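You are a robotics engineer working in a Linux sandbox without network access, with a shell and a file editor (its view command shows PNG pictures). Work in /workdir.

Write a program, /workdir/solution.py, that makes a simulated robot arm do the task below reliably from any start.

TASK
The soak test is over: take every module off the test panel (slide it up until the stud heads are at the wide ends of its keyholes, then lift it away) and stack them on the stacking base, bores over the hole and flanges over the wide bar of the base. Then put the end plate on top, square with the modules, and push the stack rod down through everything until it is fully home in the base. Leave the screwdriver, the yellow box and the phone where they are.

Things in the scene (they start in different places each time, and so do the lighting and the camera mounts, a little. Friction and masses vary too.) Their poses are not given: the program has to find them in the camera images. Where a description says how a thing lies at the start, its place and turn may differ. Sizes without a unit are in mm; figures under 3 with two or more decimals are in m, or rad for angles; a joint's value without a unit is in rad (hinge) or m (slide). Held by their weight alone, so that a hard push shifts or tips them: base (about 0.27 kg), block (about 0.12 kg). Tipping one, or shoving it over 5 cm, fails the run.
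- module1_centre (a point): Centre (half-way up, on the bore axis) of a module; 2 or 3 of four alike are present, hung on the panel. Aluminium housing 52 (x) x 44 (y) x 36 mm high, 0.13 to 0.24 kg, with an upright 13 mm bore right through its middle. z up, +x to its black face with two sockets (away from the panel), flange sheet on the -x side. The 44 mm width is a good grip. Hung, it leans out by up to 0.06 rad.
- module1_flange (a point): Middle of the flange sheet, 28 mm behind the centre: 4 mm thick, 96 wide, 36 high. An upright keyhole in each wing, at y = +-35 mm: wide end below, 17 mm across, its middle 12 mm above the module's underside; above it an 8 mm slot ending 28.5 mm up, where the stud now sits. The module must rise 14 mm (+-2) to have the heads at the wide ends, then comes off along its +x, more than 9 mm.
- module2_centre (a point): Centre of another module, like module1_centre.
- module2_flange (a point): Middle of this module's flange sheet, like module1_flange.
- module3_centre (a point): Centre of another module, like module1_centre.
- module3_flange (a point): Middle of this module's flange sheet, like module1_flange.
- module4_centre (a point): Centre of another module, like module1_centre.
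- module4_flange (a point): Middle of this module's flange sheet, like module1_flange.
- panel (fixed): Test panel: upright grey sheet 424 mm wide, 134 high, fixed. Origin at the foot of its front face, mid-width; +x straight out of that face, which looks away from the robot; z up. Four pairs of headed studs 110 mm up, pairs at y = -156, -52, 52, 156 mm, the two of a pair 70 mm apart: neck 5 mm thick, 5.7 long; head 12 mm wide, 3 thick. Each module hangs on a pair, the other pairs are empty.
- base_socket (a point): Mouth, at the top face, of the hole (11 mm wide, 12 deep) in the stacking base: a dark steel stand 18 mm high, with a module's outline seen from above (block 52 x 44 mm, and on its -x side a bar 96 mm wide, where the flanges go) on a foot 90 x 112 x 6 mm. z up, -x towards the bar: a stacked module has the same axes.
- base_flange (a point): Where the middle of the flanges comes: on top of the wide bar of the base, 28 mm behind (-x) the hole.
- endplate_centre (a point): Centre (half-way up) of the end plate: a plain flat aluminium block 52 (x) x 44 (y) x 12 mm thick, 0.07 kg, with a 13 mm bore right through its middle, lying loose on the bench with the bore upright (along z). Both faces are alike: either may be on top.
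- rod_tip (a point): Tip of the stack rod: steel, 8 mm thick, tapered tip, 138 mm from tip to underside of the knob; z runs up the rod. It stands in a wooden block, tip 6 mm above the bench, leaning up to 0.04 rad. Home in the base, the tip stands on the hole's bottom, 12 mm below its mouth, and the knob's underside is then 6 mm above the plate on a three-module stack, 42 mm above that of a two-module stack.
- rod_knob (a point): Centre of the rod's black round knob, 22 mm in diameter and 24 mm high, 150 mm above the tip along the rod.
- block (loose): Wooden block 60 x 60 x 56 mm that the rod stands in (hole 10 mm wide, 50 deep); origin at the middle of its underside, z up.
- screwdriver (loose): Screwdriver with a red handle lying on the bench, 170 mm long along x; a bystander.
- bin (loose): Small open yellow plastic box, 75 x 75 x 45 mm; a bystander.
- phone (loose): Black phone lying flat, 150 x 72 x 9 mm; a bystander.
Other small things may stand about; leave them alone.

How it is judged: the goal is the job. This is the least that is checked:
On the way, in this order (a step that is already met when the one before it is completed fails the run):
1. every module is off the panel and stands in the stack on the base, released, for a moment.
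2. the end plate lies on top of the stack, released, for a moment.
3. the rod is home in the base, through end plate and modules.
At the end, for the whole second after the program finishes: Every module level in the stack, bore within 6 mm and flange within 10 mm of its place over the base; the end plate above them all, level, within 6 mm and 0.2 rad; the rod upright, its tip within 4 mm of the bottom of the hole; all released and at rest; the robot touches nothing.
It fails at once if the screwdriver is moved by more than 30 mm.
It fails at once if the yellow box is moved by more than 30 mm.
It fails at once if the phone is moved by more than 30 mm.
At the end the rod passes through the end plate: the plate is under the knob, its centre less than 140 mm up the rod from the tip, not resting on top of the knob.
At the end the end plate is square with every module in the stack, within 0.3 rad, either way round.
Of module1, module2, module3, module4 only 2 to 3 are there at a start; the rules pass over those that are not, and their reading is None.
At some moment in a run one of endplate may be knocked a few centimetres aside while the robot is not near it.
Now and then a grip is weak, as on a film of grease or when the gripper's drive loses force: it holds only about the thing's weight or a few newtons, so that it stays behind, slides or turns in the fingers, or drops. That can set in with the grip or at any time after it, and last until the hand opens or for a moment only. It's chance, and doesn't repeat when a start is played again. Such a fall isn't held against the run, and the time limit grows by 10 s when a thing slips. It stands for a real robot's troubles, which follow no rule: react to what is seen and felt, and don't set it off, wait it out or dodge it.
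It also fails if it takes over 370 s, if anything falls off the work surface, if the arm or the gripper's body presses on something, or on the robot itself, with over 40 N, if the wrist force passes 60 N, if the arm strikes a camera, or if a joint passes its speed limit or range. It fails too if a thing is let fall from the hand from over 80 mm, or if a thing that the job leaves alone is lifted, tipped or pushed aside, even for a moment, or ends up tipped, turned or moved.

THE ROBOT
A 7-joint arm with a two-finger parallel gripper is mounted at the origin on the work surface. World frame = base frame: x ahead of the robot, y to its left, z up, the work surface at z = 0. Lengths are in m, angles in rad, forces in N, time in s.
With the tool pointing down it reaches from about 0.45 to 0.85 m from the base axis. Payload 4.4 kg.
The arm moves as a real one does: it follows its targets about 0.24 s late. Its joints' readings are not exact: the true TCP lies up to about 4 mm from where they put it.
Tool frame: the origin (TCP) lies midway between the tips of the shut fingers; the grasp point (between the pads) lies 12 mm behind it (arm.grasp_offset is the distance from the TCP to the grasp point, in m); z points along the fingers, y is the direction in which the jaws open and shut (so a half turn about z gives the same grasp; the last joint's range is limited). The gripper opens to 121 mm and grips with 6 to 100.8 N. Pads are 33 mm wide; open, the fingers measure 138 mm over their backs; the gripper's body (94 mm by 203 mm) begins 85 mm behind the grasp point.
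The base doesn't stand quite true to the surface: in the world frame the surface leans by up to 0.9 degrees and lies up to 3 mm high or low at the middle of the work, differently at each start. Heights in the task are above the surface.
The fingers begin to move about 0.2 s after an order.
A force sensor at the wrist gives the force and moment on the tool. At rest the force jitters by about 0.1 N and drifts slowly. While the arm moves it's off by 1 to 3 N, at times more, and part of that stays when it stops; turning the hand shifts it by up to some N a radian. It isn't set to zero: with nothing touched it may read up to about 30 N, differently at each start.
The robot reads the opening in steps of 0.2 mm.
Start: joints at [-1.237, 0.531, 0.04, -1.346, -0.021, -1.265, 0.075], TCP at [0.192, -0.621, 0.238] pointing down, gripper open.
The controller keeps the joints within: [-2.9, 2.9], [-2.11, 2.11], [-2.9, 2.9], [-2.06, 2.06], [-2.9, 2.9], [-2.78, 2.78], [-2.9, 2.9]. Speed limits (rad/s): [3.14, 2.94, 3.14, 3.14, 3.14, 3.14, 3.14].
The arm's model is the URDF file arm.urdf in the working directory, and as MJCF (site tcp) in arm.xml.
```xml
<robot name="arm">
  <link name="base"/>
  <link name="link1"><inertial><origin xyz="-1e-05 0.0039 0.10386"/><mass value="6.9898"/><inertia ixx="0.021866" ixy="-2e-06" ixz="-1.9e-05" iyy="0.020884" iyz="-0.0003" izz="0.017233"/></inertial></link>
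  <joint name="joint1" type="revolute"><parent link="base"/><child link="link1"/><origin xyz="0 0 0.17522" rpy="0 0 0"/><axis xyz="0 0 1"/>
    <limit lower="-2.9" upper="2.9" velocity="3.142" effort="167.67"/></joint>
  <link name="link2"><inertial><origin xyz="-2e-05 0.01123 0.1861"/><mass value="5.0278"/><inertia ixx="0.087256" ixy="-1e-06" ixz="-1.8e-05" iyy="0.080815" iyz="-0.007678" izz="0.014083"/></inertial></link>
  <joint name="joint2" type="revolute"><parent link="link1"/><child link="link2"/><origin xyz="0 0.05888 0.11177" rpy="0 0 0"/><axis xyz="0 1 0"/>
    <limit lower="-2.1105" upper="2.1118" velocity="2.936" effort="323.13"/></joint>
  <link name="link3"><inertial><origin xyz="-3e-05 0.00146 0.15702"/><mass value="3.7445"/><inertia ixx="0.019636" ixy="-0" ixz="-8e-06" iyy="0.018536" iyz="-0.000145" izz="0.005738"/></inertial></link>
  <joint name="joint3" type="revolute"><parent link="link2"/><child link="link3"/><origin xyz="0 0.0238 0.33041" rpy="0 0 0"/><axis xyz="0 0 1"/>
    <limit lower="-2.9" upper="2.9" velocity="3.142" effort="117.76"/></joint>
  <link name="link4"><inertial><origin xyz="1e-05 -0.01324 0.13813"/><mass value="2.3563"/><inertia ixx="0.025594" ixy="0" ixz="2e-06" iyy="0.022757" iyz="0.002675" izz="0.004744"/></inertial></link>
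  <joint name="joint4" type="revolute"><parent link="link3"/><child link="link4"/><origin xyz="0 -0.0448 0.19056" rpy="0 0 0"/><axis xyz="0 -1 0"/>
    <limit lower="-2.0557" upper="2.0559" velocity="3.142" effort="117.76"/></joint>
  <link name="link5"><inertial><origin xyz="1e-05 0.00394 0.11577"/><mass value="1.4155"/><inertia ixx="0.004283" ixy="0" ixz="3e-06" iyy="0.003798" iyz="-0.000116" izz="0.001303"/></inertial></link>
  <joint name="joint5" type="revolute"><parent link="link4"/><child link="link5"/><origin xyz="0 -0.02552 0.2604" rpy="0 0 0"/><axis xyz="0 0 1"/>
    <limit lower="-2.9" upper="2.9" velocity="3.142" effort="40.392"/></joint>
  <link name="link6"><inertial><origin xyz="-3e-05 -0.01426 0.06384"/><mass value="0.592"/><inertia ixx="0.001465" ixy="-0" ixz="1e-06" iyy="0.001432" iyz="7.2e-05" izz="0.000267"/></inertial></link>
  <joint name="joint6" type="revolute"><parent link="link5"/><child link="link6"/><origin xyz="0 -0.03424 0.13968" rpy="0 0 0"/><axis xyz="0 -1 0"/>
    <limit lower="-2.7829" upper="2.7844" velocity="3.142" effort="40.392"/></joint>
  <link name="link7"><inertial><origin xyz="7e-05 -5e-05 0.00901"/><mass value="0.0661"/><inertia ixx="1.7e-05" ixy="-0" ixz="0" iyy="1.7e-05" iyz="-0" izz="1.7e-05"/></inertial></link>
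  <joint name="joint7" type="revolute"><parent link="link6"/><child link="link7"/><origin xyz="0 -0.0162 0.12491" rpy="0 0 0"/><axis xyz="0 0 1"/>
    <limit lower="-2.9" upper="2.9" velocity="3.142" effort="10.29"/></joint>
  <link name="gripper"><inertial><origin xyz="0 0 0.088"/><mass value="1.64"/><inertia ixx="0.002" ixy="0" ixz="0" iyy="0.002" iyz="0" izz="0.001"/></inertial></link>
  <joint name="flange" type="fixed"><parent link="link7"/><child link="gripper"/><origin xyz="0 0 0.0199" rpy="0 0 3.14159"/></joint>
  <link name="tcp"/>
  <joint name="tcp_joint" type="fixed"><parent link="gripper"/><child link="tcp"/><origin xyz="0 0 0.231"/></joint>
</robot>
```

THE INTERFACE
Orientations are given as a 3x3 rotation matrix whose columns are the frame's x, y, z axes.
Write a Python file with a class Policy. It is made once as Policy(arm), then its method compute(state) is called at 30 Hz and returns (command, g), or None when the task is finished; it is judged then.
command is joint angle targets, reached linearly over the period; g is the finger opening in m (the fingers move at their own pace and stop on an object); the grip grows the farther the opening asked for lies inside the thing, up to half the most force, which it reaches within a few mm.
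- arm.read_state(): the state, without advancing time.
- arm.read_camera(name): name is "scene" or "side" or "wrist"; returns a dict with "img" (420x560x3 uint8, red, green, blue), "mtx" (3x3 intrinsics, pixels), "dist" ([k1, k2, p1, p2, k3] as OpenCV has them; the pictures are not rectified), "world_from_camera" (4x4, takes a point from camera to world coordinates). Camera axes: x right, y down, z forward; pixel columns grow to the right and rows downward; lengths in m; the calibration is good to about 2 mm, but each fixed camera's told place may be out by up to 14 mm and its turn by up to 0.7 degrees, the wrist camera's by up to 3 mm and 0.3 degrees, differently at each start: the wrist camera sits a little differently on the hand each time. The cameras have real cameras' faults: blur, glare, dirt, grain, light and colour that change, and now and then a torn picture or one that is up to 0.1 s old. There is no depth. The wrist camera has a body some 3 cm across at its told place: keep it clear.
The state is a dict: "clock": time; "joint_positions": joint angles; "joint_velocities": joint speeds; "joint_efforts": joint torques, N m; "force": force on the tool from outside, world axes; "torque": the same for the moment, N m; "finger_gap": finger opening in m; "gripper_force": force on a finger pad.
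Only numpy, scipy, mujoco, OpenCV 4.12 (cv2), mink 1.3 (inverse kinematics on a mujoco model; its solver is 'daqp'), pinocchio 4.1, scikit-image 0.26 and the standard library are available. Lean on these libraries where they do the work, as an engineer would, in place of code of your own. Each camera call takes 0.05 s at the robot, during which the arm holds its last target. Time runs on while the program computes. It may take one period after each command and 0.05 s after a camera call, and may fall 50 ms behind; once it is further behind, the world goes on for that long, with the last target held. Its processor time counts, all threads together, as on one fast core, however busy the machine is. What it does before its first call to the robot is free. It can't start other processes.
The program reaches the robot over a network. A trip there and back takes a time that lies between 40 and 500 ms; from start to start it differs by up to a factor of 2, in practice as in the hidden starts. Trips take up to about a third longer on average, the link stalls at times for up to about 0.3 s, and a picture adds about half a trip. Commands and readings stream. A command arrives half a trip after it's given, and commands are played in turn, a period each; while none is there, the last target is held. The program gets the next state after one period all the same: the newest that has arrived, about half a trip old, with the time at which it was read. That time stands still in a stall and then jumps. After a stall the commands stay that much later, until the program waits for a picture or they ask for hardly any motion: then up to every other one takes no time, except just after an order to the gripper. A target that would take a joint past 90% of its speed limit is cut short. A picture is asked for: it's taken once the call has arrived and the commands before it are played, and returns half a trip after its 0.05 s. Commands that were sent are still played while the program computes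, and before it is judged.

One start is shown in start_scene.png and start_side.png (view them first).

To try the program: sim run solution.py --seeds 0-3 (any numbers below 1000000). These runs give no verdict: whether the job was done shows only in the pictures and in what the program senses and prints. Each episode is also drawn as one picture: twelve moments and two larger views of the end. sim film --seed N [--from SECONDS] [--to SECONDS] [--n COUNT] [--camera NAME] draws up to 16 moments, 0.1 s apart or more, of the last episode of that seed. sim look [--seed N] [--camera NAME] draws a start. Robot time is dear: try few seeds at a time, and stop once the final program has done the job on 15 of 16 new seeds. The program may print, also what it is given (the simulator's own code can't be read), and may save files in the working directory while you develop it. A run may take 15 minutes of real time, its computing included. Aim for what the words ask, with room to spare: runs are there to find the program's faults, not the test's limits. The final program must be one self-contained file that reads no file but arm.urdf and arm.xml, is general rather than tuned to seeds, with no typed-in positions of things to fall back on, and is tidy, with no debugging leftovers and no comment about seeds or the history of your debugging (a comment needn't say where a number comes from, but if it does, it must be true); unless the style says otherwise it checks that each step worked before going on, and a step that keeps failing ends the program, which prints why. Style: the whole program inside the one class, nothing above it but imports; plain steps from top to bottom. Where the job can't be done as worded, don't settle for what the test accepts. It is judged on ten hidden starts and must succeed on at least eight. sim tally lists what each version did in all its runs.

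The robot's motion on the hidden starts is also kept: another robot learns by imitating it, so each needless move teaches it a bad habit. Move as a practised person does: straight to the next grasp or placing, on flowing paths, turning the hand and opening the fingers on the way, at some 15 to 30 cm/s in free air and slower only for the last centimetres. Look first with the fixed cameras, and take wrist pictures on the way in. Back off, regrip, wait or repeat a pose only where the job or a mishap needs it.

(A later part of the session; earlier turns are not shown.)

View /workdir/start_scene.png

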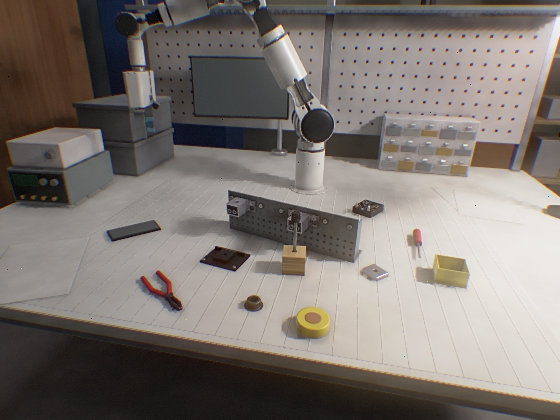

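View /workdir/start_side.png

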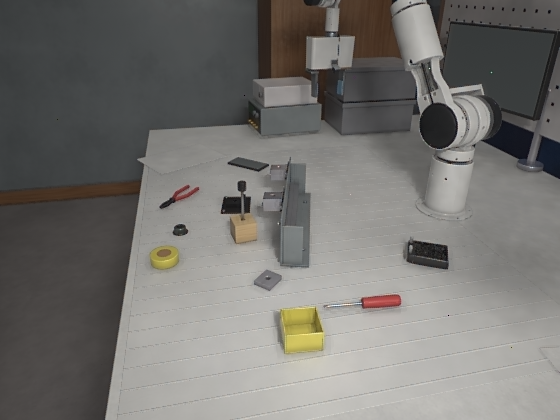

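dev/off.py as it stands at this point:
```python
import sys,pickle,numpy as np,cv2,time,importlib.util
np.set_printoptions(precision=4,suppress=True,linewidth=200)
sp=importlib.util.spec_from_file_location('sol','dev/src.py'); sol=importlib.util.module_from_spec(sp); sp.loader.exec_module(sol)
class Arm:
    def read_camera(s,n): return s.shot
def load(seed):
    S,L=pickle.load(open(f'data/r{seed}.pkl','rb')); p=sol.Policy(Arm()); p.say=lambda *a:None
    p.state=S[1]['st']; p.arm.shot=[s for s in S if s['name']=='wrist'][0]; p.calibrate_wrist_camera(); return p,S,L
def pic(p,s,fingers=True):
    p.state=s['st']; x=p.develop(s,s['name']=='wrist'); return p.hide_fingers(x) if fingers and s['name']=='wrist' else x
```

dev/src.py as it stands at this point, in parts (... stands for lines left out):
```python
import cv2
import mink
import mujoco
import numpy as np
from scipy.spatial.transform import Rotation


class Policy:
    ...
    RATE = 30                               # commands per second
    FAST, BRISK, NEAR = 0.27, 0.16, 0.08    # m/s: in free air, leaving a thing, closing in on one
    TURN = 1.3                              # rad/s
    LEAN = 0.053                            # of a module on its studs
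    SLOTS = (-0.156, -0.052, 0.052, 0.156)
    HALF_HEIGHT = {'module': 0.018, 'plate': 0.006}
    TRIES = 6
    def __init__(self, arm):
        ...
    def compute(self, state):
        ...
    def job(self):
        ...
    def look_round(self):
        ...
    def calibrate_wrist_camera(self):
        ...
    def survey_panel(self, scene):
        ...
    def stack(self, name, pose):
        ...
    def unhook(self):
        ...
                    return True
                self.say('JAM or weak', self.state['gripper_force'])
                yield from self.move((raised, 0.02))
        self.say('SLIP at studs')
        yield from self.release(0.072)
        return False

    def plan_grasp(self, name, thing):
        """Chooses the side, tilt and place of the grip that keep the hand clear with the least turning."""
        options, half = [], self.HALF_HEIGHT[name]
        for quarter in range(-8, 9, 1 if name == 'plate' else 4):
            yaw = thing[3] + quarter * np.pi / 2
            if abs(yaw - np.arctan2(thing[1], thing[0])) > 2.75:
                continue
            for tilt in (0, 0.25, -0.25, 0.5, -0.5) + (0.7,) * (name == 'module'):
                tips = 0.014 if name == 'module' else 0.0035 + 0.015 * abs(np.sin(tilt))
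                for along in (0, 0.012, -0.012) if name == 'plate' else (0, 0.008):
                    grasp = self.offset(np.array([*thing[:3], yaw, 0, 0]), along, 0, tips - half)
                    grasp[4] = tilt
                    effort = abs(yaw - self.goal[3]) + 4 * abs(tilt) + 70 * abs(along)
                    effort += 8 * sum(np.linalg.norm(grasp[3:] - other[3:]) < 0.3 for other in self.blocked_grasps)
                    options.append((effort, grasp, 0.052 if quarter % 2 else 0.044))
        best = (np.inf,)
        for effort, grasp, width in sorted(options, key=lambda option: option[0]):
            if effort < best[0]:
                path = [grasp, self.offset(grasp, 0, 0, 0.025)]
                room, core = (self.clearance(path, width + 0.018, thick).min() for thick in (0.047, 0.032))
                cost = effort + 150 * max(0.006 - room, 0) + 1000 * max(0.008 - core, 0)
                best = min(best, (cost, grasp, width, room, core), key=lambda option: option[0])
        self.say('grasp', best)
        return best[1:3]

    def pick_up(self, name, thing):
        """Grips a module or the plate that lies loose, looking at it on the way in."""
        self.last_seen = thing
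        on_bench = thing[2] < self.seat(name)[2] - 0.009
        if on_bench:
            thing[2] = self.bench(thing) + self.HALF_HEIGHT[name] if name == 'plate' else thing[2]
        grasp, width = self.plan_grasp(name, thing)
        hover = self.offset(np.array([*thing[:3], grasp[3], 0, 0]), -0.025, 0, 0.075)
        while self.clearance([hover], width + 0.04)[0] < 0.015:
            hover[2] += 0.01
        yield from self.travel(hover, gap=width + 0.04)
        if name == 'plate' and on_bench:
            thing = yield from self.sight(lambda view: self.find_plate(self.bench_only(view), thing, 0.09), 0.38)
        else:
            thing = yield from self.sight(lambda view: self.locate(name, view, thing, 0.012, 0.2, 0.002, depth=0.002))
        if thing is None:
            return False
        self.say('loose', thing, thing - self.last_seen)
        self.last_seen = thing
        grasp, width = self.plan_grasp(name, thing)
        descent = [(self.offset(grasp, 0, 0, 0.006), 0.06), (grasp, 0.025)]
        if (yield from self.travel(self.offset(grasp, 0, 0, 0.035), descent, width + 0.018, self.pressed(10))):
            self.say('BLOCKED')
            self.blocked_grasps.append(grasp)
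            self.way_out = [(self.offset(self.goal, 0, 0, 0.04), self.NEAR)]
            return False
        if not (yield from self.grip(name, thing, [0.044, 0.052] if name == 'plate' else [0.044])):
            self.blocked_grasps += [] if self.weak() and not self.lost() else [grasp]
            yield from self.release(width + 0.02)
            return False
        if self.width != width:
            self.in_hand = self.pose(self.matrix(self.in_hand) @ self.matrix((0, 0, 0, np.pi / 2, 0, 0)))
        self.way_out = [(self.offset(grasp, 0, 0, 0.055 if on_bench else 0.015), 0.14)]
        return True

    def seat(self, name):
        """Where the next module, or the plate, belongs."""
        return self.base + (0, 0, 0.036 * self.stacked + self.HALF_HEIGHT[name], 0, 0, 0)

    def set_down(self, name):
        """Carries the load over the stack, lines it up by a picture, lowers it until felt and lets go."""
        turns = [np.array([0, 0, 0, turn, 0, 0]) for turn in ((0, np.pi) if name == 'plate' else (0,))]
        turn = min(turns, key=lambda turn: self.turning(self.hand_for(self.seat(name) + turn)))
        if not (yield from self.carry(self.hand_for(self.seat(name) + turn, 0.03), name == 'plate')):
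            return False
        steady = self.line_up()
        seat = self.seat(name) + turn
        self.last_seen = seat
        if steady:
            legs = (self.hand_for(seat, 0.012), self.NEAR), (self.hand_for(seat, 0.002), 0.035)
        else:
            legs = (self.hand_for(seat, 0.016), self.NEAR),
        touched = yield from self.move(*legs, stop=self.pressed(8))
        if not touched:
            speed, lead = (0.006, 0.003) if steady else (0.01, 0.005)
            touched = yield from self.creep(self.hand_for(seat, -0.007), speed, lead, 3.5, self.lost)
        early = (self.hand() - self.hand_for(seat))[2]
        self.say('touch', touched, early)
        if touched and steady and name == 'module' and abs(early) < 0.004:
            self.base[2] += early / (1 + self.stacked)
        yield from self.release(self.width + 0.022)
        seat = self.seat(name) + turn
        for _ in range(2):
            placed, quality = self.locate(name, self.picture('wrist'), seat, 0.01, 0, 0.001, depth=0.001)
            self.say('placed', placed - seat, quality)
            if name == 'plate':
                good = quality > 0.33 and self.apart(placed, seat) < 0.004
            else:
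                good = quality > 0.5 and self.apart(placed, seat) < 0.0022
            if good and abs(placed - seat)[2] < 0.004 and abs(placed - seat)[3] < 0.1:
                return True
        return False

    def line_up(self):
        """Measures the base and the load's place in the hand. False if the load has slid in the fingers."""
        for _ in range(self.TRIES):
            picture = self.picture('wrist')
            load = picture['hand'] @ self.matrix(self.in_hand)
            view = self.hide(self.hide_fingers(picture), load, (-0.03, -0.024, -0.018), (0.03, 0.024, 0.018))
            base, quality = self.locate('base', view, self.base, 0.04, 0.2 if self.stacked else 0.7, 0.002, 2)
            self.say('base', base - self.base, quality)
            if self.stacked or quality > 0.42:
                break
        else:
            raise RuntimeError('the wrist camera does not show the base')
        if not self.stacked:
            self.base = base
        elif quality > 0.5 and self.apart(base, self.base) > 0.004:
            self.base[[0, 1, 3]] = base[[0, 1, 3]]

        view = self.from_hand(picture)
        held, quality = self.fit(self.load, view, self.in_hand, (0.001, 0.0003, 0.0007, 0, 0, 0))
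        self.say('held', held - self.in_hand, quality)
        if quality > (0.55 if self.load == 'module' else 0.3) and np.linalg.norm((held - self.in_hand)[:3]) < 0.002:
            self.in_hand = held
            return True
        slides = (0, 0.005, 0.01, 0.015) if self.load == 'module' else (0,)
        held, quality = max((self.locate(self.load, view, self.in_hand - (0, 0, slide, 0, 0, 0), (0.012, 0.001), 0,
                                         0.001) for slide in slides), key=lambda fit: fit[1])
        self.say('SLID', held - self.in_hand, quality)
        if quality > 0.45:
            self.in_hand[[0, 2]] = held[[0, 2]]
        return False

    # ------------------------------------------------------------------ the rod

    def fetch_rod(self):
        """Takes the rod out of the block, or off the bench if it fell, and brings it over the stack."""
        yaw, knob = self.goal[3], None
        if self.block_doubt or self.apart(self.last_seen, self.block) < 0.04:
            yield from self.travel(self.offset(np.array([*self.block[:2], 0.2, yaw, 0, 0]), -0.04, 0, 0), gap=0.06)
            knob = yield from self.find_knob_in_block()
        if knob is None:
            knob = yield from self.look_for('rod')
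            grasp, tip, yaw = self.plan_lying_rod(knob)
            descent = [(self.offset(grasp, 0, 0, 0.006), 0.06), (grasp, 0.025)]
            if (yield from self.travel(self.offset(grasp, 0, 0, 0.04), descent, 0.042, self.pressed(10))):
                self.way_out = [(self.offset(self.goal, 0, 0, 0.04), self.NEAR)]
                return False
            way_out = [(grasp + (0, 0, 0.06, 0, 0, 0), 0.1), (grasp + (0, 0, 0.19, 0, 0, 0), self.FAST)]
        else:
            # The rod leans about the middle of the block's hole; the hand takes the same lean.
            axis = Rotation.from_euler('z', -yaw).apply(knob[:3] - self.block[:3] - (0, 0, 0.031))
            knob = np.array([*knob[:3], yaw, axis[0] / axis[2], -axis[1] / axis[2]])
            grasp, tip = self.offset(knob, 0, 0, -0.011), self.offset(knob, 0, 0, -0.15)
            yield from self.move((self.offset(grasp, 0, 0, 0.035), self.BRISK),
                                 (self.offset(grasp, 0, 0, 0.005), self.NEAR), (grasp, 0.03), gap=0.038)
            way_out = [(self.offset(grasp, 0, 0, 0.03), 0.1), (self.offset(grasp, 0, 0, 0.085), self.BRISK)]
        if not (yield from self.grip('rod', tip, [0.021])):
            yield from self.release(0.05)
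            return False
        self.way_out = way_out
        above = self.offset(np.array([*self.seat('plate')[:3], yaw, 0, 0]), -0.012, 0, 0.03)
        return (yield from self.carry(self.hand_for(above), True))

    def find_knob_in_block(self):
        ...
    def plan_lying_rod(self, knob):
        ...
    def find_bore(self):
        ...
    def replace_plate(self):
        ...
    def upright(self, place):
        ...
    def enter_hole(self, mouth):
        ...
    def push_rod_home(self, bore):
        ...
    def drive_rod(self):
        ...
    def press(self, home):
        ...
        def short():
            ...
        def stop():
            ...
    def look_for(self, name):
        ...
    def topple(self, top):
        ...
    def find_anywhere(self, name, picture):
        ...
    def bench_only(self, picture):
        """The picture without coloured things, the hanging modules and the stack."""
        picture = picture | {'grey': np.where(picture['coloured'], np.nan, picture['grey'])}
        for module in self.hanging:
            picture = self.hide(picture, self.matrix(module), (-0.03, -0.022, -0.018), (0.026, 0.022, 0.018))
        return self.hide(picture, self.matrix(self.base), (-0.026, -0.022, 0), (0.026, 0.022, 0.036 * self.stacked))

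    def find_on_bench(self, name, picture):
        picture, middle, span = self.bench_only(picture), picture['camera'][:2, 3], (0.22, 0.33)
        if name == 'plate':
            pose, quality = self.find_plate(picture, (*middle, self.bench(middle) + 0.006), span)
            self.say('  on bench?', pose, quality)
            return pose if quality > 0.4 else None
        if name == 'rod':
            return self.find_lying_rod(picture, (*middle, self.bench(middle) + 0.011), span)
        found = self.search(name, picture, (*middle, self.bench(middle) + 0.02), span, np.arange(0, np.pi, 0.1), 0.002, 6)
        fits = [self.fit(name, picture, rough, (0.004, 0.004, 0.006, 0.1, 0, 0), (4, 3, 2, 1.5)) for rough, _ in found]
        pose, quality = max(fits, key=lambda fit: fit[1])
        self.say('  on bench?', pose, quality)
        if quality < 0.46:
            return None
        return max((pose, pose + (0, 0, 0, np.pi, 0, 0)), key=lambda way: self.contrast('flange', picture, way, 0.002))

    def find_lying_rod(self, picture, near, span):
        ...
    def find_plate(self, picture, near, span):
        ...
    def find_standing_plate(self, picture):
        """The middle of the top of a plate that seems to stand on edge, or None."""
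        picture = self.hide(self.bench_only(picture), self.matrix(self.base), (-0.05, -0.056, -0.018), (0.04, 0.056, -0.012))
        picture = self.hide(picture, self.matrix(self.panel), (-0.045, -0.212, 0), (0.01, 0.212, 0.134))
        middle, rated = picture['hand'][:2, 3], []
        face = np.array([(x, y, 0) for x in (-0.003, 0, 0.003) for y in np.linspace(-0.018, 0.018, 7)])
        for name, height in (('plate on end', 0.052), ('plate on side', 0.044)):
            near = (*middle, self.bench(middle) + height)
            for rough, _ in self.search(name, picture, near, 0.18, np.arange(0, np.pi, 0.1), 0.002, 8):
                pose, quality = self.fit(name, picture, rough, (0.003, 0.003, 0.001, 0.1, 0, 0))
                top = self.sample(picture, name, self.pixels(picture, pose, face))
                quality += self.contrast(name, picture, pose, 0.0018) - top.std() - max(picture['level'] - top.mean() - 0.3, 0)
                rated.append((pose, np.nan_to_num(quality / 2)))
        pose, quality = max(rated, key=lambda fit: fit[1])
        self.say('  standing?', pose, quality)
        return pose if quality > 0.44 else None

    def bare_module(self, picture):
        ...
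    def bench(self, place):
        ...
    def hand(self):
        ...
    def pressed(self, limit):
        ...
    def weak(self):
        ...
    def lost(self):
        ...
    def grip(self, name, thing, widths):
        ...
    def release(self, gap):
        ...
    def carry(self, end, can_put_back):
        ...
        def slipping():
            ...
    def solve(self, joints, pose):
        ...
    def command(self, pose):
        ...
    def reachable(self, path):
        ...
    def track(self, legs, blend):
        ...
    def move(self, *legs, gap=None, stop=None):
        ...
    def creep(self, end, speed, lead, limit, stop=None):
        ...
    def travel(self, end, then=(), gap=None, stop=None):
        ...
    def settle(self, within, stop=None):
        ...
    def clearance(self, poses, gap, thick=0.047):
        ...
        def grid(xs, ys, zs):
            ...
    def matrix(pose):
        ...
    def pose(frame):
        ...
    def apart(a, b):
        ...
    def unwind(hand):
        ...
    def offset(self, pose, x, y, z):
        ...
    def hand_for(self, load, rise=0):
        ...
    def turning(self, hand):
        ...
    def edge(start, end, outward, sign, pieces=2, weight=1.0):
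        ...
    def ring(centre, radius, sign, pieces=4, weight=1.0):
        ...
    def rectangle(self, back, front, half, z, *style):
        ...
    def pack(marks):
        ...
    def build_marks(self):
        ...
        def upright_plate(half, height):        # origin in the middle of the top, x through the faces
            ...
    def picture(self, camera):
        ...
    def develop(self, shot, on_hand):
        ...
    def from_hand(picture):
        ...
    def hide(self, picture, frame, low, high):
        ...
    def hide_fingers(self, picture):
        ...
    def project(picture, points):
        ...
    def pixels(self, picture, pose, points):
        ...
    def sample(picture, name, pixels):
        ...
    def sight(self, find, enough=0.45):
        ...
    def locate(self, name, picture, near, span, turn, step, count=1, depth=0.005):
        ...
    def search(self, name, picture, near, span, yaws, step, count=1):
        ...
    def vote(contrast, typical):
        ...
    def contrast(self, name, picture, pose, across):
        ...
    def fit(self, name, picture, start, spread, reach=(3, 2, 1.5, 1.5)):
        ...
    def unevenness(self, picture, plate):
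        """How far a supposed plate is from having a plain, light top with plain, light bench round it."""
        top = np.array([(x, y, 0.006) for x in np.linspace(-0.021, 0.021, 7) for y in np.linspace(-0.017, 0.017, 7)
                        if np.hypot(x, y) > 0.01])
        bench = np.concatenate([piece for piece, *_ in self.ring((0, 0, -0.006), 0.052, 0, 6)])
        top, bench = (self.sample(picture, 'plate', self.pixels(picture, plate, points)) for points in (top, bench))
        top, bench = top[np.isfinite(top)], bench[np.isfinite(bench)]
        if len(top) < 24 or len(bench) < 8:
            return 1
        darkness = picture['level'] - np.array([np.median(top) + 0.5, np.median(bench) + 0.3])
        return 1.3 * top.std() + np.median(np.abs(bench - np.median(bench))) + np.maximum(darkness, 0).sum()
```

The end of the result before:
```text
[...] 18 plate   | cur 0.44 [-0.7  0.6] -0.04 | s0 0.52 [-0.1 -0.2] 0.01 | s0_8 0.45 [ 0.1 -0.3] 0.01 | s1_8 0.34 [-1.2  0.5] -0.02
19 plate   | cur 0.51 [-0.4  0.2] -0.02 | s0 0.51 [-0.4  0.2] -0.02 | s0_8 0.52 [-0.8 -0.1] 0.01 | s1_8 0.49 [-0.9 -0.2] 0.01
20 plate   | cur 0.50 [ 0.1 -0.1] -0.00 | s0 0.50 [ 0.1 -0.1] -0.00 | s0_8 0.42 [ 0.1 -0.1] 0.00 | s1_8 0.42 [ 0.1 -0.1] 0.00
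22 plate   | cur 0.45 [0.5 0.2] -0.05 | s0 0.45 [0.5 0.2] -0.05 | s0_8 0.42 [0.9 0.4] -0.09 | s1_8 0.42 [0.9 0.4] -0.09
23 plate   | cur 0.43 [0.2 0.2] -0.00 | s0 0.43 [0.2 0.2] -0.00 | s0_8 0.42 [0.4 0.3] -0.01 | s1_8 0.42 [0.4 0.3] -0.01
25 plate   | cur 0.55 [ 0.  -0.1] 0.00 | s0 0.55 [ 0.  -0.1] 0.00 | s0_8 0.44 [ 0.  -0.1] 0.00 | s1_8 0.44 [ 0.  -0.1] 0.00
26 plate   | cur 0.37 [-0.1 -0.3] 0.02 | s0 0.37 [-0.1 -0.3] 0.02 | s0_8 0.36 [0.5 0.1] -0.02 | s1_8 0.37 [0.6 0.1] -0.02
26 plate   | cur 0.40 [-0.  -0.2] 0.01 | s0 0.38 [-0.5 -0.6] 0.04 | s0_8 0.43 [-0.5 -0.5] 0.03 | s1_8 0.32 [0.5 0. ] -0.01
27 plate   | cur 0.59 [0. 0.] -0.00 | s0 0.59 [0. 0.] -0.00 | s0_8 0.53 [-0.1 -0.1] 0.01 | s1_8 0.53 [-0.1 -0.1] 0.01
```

```bash
cd /workdir && python - <<'E'
s=open('dev/src.py').read()
def rep(a,b):
    global s
    assert s.count(a)==1,(s.count(a),a); s=s.replace(a,b)
def between(a,b,new):
    global s
    i=s.index(a); j=s.index(b,i) if b else len(s); s=s[:i]+new+s[j:]
between("    def plan_grasp(","    def seat(",'''    def plan_grasp(self, name, thing):
        """Chooses the side, tilt and place of the grip that keep the hand clear with the least turning.
        In a tight spot the jaws may come askew and turn the plate as they shut.
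        Gives the hand's pose, the fingers' opening, the thing's pose once gripped and the room to spare."""
        plate, options = name == 'plate', []
        for quarter, skew, tilt, along in product(range(-8, 9, 1 if plate else 4), (0, 0.2, -0.2, 0.4, -0.4) if plate else (0,),
                                                  (0, 0.25, -0.25, 0.5, -0.5), (0, 0.012, -0.012) if plate else (0, 0.008)):
            yaw = thing[3] + quarter * np.pi / 2 + skew
            if abs(yaw - np.arctan2(thing[1], thing[0])) < 2.75:
                tips = 0.0035 + 0.015 * abs(np.sin(tilt)) if plate else 0.014
                grasp = np.array([thing[0] + along * np.cos(yaw), thing[1] + along * np.sin(yaw),
                                  thing[2] + tips - self.HALF_HEIGHT[name], yaw, tilt, 0])
                effort = abs(yaw - self.goal[3]) + 4 * abs(tilt) + 5 * abs(skew) + 70 * abs(along)
                effort += 8 * sum(np.linalg.norm(grasp[3:] - other[3:]) < 0.15 for other in self.blocked_grasps)
                opening = (0.07 if quarter % 2 else 0.062) + 0.025 * abs(skew)
                options.append((effort, grasp, opening, thing + (0, 0, 0, skew, 0, 0)))
        best = (np.inf,)
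        for effort, grasp, opening, gripped in sorted(options, key=lambda option: option[0])[:300]:
            if effort < best[0]:
                path = [grasp, self.offset(grasp, 0, 0, 0.025)]
                room, core = (self.clearance(path, opening, thick).min() for thick in (0.047, 0.032))
                cost = effort + 300 * max(0.006 - room, 0) + 1000 * max(0.006 - core, 0)
                best = min(best, (cost, grasp, opening, gripped, room), key=lambda option: option[0])
        self.say('grasp', best[0], best[1], best[2], best[4])
        return best[1:]

    def pick_up(self, name, thing):
        """Grips a module or the plate that lies loose, looking at it on the way in."""
        self.last_seen = thing
        on_bench = thing[2] < self.seat(name)[2] - 0.009
        if on_bench and name == 'plate':
            thing[2] = self.bench(thing) + 0.006
        grasp, opening, _, _ = self.plan_grasp(name, thing)
        hover = self.offset(np.array([*thing[:3], grasp[3], 0, 0]), -0.025, 0, 0.075)
        while self.clearance([hover], opening + 0.022)[0] < 0.015:
            hover[2] += 0.01
        yield from self.travel(hover, gap=opening + 0.022)
        if on_bench and name == 'plate':
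            thing = yield from self.sight(lambda view: self.find_plate(self.bench_only(view), thing, 0.09), 0.38)
        else:
            thing = yield from self.sight(lambda view: self.locate(name, view, thing, 0.012, 0.2, 0.002, depth=0.002))
        if thing is None:
            return False
        self.say('loose', thing, thing - self.last_seen)
        self.last_seen = thing
        grasp, opening, gripped, room = self.plan_grasp(name, thing)
        if not (yield from self.reach_down(grasp, opening, room)):
            self.blocked_grasps.append(grasp)
            return False
        widths = [0.044, 0.052] if name == 'plate' else [0.044]
        if not (yield from self.grip(name, gripped, widths)):
            if self.lost() or not self.weak():
                self.blocked_grasps.append(grasp)
            yield from self.release(opening)
            return False
        if (self.width > 0.048) != (abs(np.sin(self.in_hand[3])) > 0.7):    # the picture had its sides mixed up
            self.in_hand = self.pose(self.matrix(self.in_hand) @ self.matrix((0, 0, 0, np.pi / 2, 0, 0)))
        self.way_out = [(self.offset(grasp, 0, 0, 0.055 if on_bench else 0.015), 0.14)]
        return True

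    def reach_down(self, grasp, opening, room):
        """Brings the open fingers to a grasp, feeling its way where there is little room. False if blocked."""
        above = self.offset(grasp, 0, 0, 0.038)
        if room > 0.003:
            descent = [(self.offset(grasp, 0, 0, 0.006), 0.06), (grasp, 0.025)]
            blocked = yield from self.travel(above, descent, opening, self.pressed(10))
        else:
            yield from self.travel(above, gap=opening)
            yield from self.settle(0.003)
            blocked = yield from self.creep(grasp, 0.012, 0.0055, 6)
        if blocked:
            self.say('BLOCKED')
            self.way_out = [(self.offset(self.goal, 0, 0, 0.04), self.NEAR)]
        return not blocked

''')
rep("import cv2\n","from itertools import product\n\nimport cv2\n")
rep("""            grasp, tip, yaw = self.plan_lying_rod(knob)
            descent = [(self.offset(grasp, 0, 0, 0.006), 0.06), (grasp, 0.025)]
            if (yield from self.travel(self.offset(grasp, 0, 0, 0.04), descent, 0.042, self.pressed(10))):
                self.way_out = [(self.offset(self.goal, 0, 0, 0.04), self.NEAR)]
                return False
""","""            grasp, tip, yaw = self.plan_lying_rod(knob)
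            if not (yield from self.reach_down(grasp, 0.042, self.clearance([grasp], 0.042)[0] - 0.005)):
                return False
""")
between("        view = self.from_hand(picture)\n        held, quality","    # ------------------------------------------------------------------ the rod",'''        view = self.from_hand(picture)
        held, quality = self.fit(self.load, view, self.in_hand, (0.001, 0.0003, 0.0007, 0, 0, 0))
        self.say('held', held - self.in_hand, quality)
        if quality > (0.55 if self.load == 'module' else 0.3) and np.linalg.norm((held - self.in_hand)[:3]) < 0.002:
            self.in_hand = held
            return True
        slides, span = ((0, 0.005, 0.01, 0.015), 0.012) if self.load == 'module' else ((0,), 0.006)
        fits = [self.locate(self.load, view, self.in_hand - (0, 0, slide, 0, 0, 0), (span, 0.001), 0, 0.001)
                for slide in slides]
        held, quality = max(fits, key=lambda fit: fit[1])
        self.say('SLID', held - self.in_hand, quality)
        if quality > 0.45:
            self.in_hand[[0, 2]] = held[[0, 2]]
        return self.load == 'plate' and quality <= 0.45 and not self.weak()

''')
rep("""            if name == 'plate':
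                good = quality > 0.33 and self.apart(placed, seat) < 0.004
            else:
                good = quality > 0.5 and self.apart(placed, seat) < 0.0022
            if good and abs(placed - seat)[2] < 0.004 and abs(placed - seat)[3] < 0.1:
                return True
""","""            enough, allowed = (0.3, (0.004, 0.004, 0.15)) if name == 'plate' else (0.5, (0.0022, 0.004, 0.1))
            if quality > enough and np.all(np.array([self.apart(placed, seat), *abs(placed - seat)[2:4]]) < allowed):
                return True
""")
rep("""        darkness = picture['level'] - np.array([np.median(top) + 0.5, np.median(bench) + 0.3])
        return 1.3 * top.std() + np.median(np.abs(bench - np.median(bench))) + np.maximum(darkness, 0).sum()
""","""        dull, light = np.percentile(bench, (70, 90))        # other things may stand close by
        darkness = picture['level'] - np.array([np.median(top) + 0.5, light + 0.3])
        return 1.3 * top.std() + light - dull + np.maximum(darkness, 0).sum()
""")
rep("""        return self.hide(picture, self.matrix(self.base), (-0.026, -0.022, 0), (0.026, 0.022, 0.036 * self.stacked))
""","""        picture = self.hide(picture, self.matrix(self.panel), (-0.045, -0.212, 0), (-0.004, 0.212, 0.134))
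        return self.hide(picture, self.matrix(self.base), (-0.026, -0.022, 0), (0.026, 0.022, 0.036 * self.stacked))
""")
rep("        picture = self.hide(picture, self.matrix(self.panel), (-0.045, -0.212, 0), (0.01, 0.212, 0.134))\n","")
rep("without coloured things, the hanging modules and the stack","without coloured things, the panel with its modules, and the stack")
open('dev/src.py','w').write(s)
E
cat > dev/t12.py <<'E'
from off import *
import re
for seed in (10,11,12,13,14,15,16,17,18,19,20,21,22,23,25,26,27):
    p,S,L=load(seed); T=open(f'data/r{seed}.txt').read()
    fits=[f for s in S for f in s['fits']]
    p.base=[f for f in fits if f[0]=='base' and f[2]>.5][-1][1].copy(); mods=[f[1] for f in fits if f[0]=='module' and f[2]>.68 and abs(f[1][4]-.053)<.001]; p.bench_points=[m[:3]-(0,0,.101) for m in mods]
    p.panel=[f for f in fits if f[0]=='panel'][0][1].copy(); m=mods[-1]; p.panel[3]=m[3]; loc=np.linalg.inv(p.matrix(p.panel))@[*m[:3],1]; y=min(p.SLOTS,key=lambda y:abs(y-loc[1])); p.panel=p.offset(p.panel,loc[0]-.031,loc[1]-y,0)
    sur=[f[1] for f in S[2]['fits'] if f[0]=='module' and f[2]>.5]; n=len({round(float(f[1]),2)//.05 for f in sur})
    for k,s in enumerate(S):
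        if s['name']!='wrist' or not any(f[0]=='plate' and f[1][2]<.02 and f[1][0]>.2 for f in s['fits']): continue
        p.hanging=sur if k==2 else []; p.stacked=0 if k==2 else n
        x=p.bench_only(pic(p,s)); m=x['camera'][:2,3]
        pose,q=p.find_plate(x,(*m,p.bench(m)+.006),(.22,.33)); pose=np.array(pose); q2=0
        if q>0:
            x=p.hide(x,p.matrix(pose),(-.03,-.026,0),(.03,.026,.006)); p2,q2=p.find_plate(x,(*m,p.bench(m)+.006),(.22,.33))
        print(f"{seed} {s['st']['clock']:.1f} {pose[[0,1,-3]]} {q:.2f} | {np.array(p2)[:2]} {q2:.2f}")
    x=pic(p,S[0]); found=p.search('plate',x,(0.63,0,0.006),(0.22,0.42),np.arange(0,3.1,.26),.003,50); sc=np.array([s-p.unevenness(x,po) for po,s in found]); o=np.argsort(-sc)
    far=[i for i in o if p.apart(found[i][0],found[o[0]][0])>.04][0]
    print('   scene',found[o[0]][0][:2],round(sc[o[0]],2),found[far][0][:2],round(sc[far],2))
E
python dev/t12.py 2>&1 | grep -v Warn
```

```text
10 4.0 [ 0.5246 -0.1569  2.6992] 0.68 | [ 0.5079 -0.3722] 0.25
10 39.2 [ 0.5233 -0.1569  2.6941] 0.54 | [ 0.5248 -0.3848] 0.20
10 66.7 [0.6312 0.2521 0.1605] 0.38 | [0.6071 0.324 ] 0.29
10 68.8 [0.6155 0.223  0.5489] 0.26 | [ 0.4684 -0.4035] 0.20
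10 71.0 [0.6309 0.2523 0.177 ] 0.37 | [0.6059 0.3771] 0.31
10 73.1 [0.6292 0.2511 0.1467] 0.57 | [ 0.875  -0.1867] 0.28
10 76.1 [0.6352 0.2529 0.1487] 0.45 | [0.6122 0.3016] 0.25
   scene [0.54 0.33] 0.28 [0.438 0.348] 0.2
11 3.4 [ 0.431  -0.4377  1.5573] 0.15 | [ 0.4867 -0.4028] 0.10
11 24.1 [0.609  0.1685 1.6482] 0.48 | [0.5839 0.3665] 0.27
11 24.1 [0.6089 0.1686 1.6703] 0.52 | [0.5807 0.3647] 0.25
11 47.3 [ 0.6269 -0.0624  2.6537] 0.38 | [ 0.8051 -0.0386] 0.26
11 55.3 [ 0.63   -0.0709  0.6529] 0.34 | [ 0.804  -0.0359] 0.22
   scene [0.606 0.159] 0.49 [0.426 0.372] 0.17
12 4.1 [ 0.6056 -0.1164  1.8034] 0.63 | [0.6996 0.2027] 0.35
12 34.3 [ 0.6203 -0.0881  1.8006] 0.56 | [0.6785 0.0347] 0.26
   scene [0.642 0.192] 0.28 [ 0.822 -0.279] 0.16
13 3.9 [ 0.5867 -0.3355  1.6416] 0.69 | [0.619  0.2133] 0.36
13 40.1 [ 0.5805 -0.333   1.6471] 0.64 | [ 0.5775 -0.2435] 0.28
13 65.0 [0.6982 0.0471 0.8993] 0.67 | [ 0.7101 -0.046 ] 0.29
13 67.0 [0.6942 0.0474 0.892 ] 0.63 | [ 0.705  -0.0343] 0.39
   scene [ 0.774 -0.273] 0.15 [ 0.81  -0.228] 0.12
14 4.3 [0.6562 0.1117 0.9934] 0.30 | [ 0.6836 -0.0743] 0.14
14 39.6 [0.6958 0.083  0.3996] 0.64 | [ 0.6788 -0.0213] 0.17
   scene [0.684 0.135] 0.47 [ 0.813 -0.288] 0.11
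15 4.2 [ 0.6004 -0.1719  2.9196] 0.62 | [ 0.6957 -0.1177] 0.44
15 30.2 [ 0.5981 -0.1729  2.9062] 0.58 | [ 0.6755 -0.1355] 0.33
15 45.4 [ 0.8239 -0.0196  0.0621] 0.34 | [ 0.6802 -0.1275] 0.32
15 53.1 [0.5484 0.0887 0.0156] 0.72 | [ 0.6818 -0.1289] 0.33
15 55.5 [0.5488 0.092  0.0179] 0.63 | [0.6549 0.0478] 0.14
   scene [ 0.615 -0.153] 0.26 [ 0.819 -0.225] 0.17
16 4.0 [0.5998 0.2662 2.9436] 0.32 | [0.5264 0.1105] 0.04
16 42.4 [ 0.5496 -0.2973  0.9501] 0.50 | [ 0.4944 -0.1541] 0.23
16 47.3 [ 0.5491 -0.2985  0.9366] 0.56 | [ 0.4939 -0.1552] 0.22
16 49.3 [ 0.55   -0.2966  0.9276] 0.49 | [ 0.5492 -0.4271] 0.18
   scene [ 0.579 -0.27 ] 0.29 [0.549 0.282] 0.25
17 3.2 [ 0.6027 -0.1683  2.639 ] 0.65 | [0.5891 0.0448] 0.20
17 26.7 [ 0.5734 -0.2087  2.6418] 0.65 | [ 0.6331 -0.0621] 0.13
   scene [ 0.615 -0.165] 0.44 [0.546 0.249] 0.27
18 4.2 [0.6903 0.2333 0.2313] 0.33 | [0.738  0.2874] 0.28
18 34.3 [ 0.7483 -0.1755  0.0519] 0.66 | [ 0.7213 -0.0818] 0.16
   scene [ 0.708 -0.162] 0.47 [0.627 0.243] 0.31
19 4.0 [ 0.6184 -0.0119  0.8943] 0.29 | [0.6439 0.231 ] 0.38
19 26.4 [0.6442 0.3703 1.8631] 0.31 | [0.6018 0.2903] 0.30
19 26.4 [0.6406 0.3704 1.8743] 0.29 | [0.6751 0.3776] 0.30
19 26.4 [0.6019 0.2903 3.1806] 0.30 | [0.6713 0.3736] 0.27
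19 28.9 [ 0.6457 -0.0095  0.7145] 0.34 | [0.6746 0.3747] 0.32
19 30.6 [ 0.6543 -0.0094  0.5683] 0.34 | [0.6898 0.3795] 0.21
19 32.6 [0.6659 0.2517 2.4229] 0.30 | [0.6039 0.2879] 0.24
19 34.5 [ 0.6357 -0.0078  2.2198] 0.24 | [0.5793 0.2068] 0.14
19 36.5 [0.6459 0.0047 1.7213] 0.35 | [0.6418 0.3661] 0.27
19 38.3 [0.6056 0.2897 3.1685] 0.42 | [ 0.6449 -0.0089] 0.36
19 41.5 [ 0.7278 -0.1554 -0.0309] 0.66 | [ 0.806  -0.0398] 0.24
19 43.5 [ 0.7276 -0.1542 -0.0347] 0.56 | [ 0.7147 -0.2092] 0.23
   scene [ 0.675 -0.18 ] 0.5 [ 0.804 -0.234] 0.12
20 3.8 [ 0.577  -0.3101  2.2979] 0.69 | [0.5687 0.1765] 0.25
20 33.0 [ 0.5707 -0.3111  2.2889] 0.62 | [ 0.5738 -0.3498] 0.20
   scene [ 0.567 -0.309] 0.48 [0.489 0.216] 0.26
21 4.2 [0.5351 0.3345 2.5587] 0.72 | [0.6016 0.0697] 0.27
   scene [0.531 0.339] 0.46 [0.849 0.102] 0.19
22 3.5 [ 0.6107 -0.2115  1.7   ] 0.43 | [0.5762 0.1905] 0.28
22 37.5 [ 0.7053 -0.054   0.1302] 0.56 | [ 0.8219 -0.0391] 0.19
22 43.7 [ 0.6955 -0.0041  0.081 ] 0.63 | [ 0.5918 -0.2325] 0.34
22 45.7 [ 0.6935 -0.003   0.0804] 0.61 | [0.6412 0.1772] 0.21
   scene [ 0.702 -0.039] 0.5 [0.594 0.252] 0.3
23 4.3 [0.6186 0.1046 0.1024] 0.65 | [0.6094 0.0147] 0.14
23 29.9 [0.6192 0.1058 0.1029] 0.55 | [ 0.6997 -0.0228] 0.20
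23 44.6 [ 0.8737 -0.1867  0.0367] 0.23 | [ 0.6566 -0.2853] 0.23
23 52.3 [ 0.5781 -0.0408  0.4107] 0.67 | [ 0.8253 -0.0233] 0.22
23 54.4 [ 0.5785 -0.0383  0.4104] 0.61 | [ 0.662 -0.073] 0.19
23 54.4 [ 0.5782 -0.0384  0.4083] 0.59 | [ 0.6625 -0.0726] 0.18
23 54.4 [ 0.5785 -0.0383  0.4102] 0.59 | [ 0.6623 -0.0726] 0.22
23 56.9 [ 0.5784 -0.0394  0.411 ] 0.64 | [ 0.6679 -0.2818] 0.30
23 58.9 [ 0.5788 -0.0382  0.4117] 0.60 | [ 0.6946 -0.0686] 0.14
23 58.9 [ 0.5785 -0.0383  0.4095] 0.62 | [0.6845 0.0203] 0.18
23 58.9 [ 0.5784 -0.0383  0.4083] 0.62 | [ 0.6622 -0.0728] 0.23
23 61.4 [ 0.5781 -0.0395  0.4084] 0.65 | [ 0.6681 -0.282 ] 0.32
23 63.4 [ 0.5785 -0.0383  0.4124] 0.61 | [ 0.6619 -0.0726] 0.21
23 63.4 [ 0.5784 -0.0384  0.4086] 0.61 | [0.6845 0.0209] 0.17
23 63.4 [ 0.5785 -0.0383  0.4104] 0.62 | [ 0.6623 -0.0731] 0.20
23 66.0 [ 0.5781 -0.0395  0.4061] 0.64 | [ 0.6679 -0.2821] 0.34
23 67.9 [ 0.5784 -0.0383  0.4154] 0.62 | [ 0.6624 -0.0726] 0.17
23 67.9 [ 0.5785 -0.0383  0.4105] 0.62 | [0.6432 0.0035] 0.15
23 67.9 [ 0.5786 -0.0383  0.4117] 0.60 | [ 0.6621 -0.0725] 0.19
23 70.5 [ 0.5781 -0.0395  0.4059] 0.65 | [ 0.6687 -0.282 ] 0.25
23 72.4 [ 0.5785 -0.0383  0.4088] 0.62 | [ 0.6621 -0.0728] 0.23
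23 72.4 [ 0.5785 -0.0383  0.4102] 0.61 | [ 0.6622 -0.0727] 0.22
23 72.4 [ 0.5785 -0.0383  0.4101] 0.60 | [ 0.6623 -0.0722] 0.19
23 75.0 [ 0.5783 -0.0394  0.4094] 0.64 | [ 0.6681 -0.2842] 0.27
23 76.9 [ 0.5787 -0.0383  0.4105] 0.60 | [0.6845 0.0207] 0.16
23 76.9 [ 0.5786 -0.0383  0.4112] 0.61 | [ 0.6626 -0.073 ] 0.24
23 76.9 [ 0.5784 -0.0384  0.41  ] 0.62 | [ 0.6621 -0.0726] 0.19
   scene [0.615 0.117] 0.46 [ 0.795 -0.294] 0.14
25 4.1 [0.7167 0.0011 2.0366] 0.60 | [0.5931 0.1428] 0.20
25 25.8 [ 0.7191 -0.0017  2.0684] 0.64 | [ 0.8169 -0.0203] 0.20
   scene [0.723 0.003] 0.49 [ 0.534 -0.183] 0.22
26 3.9 [0.6365 0.0103 2.735 ] 0.59 | [0.5827 0.1456] 0.33
26 40.2 [ 0.6882 -0.0138  2.728 ] 0.55 | [ 0.6623 -0.0304] 0.15
26 45.6 [ 0.6884 -0.0144  2.7363] 0.57 | [0.828  0.0867] 0.25
26 47.8 [ 0.6884 -0.0138  2.7245] 0.53 | [ 0.8051 -0.0314] 0.16
   scene [0.657 0.024] 0.49 [0.495 0.141] 0.14
27 4.0 [0.5996 0.2758 3.0357] 0.60 | [ 0.5674 -0.1039] 0.33
27 33.3 [0.6032 0.2771 3.0428] 0.57 | [0.655  0.4249] 0.24
   scene [0.618 0.285] 0.49 [0.465 0.42 ] 0.18
```

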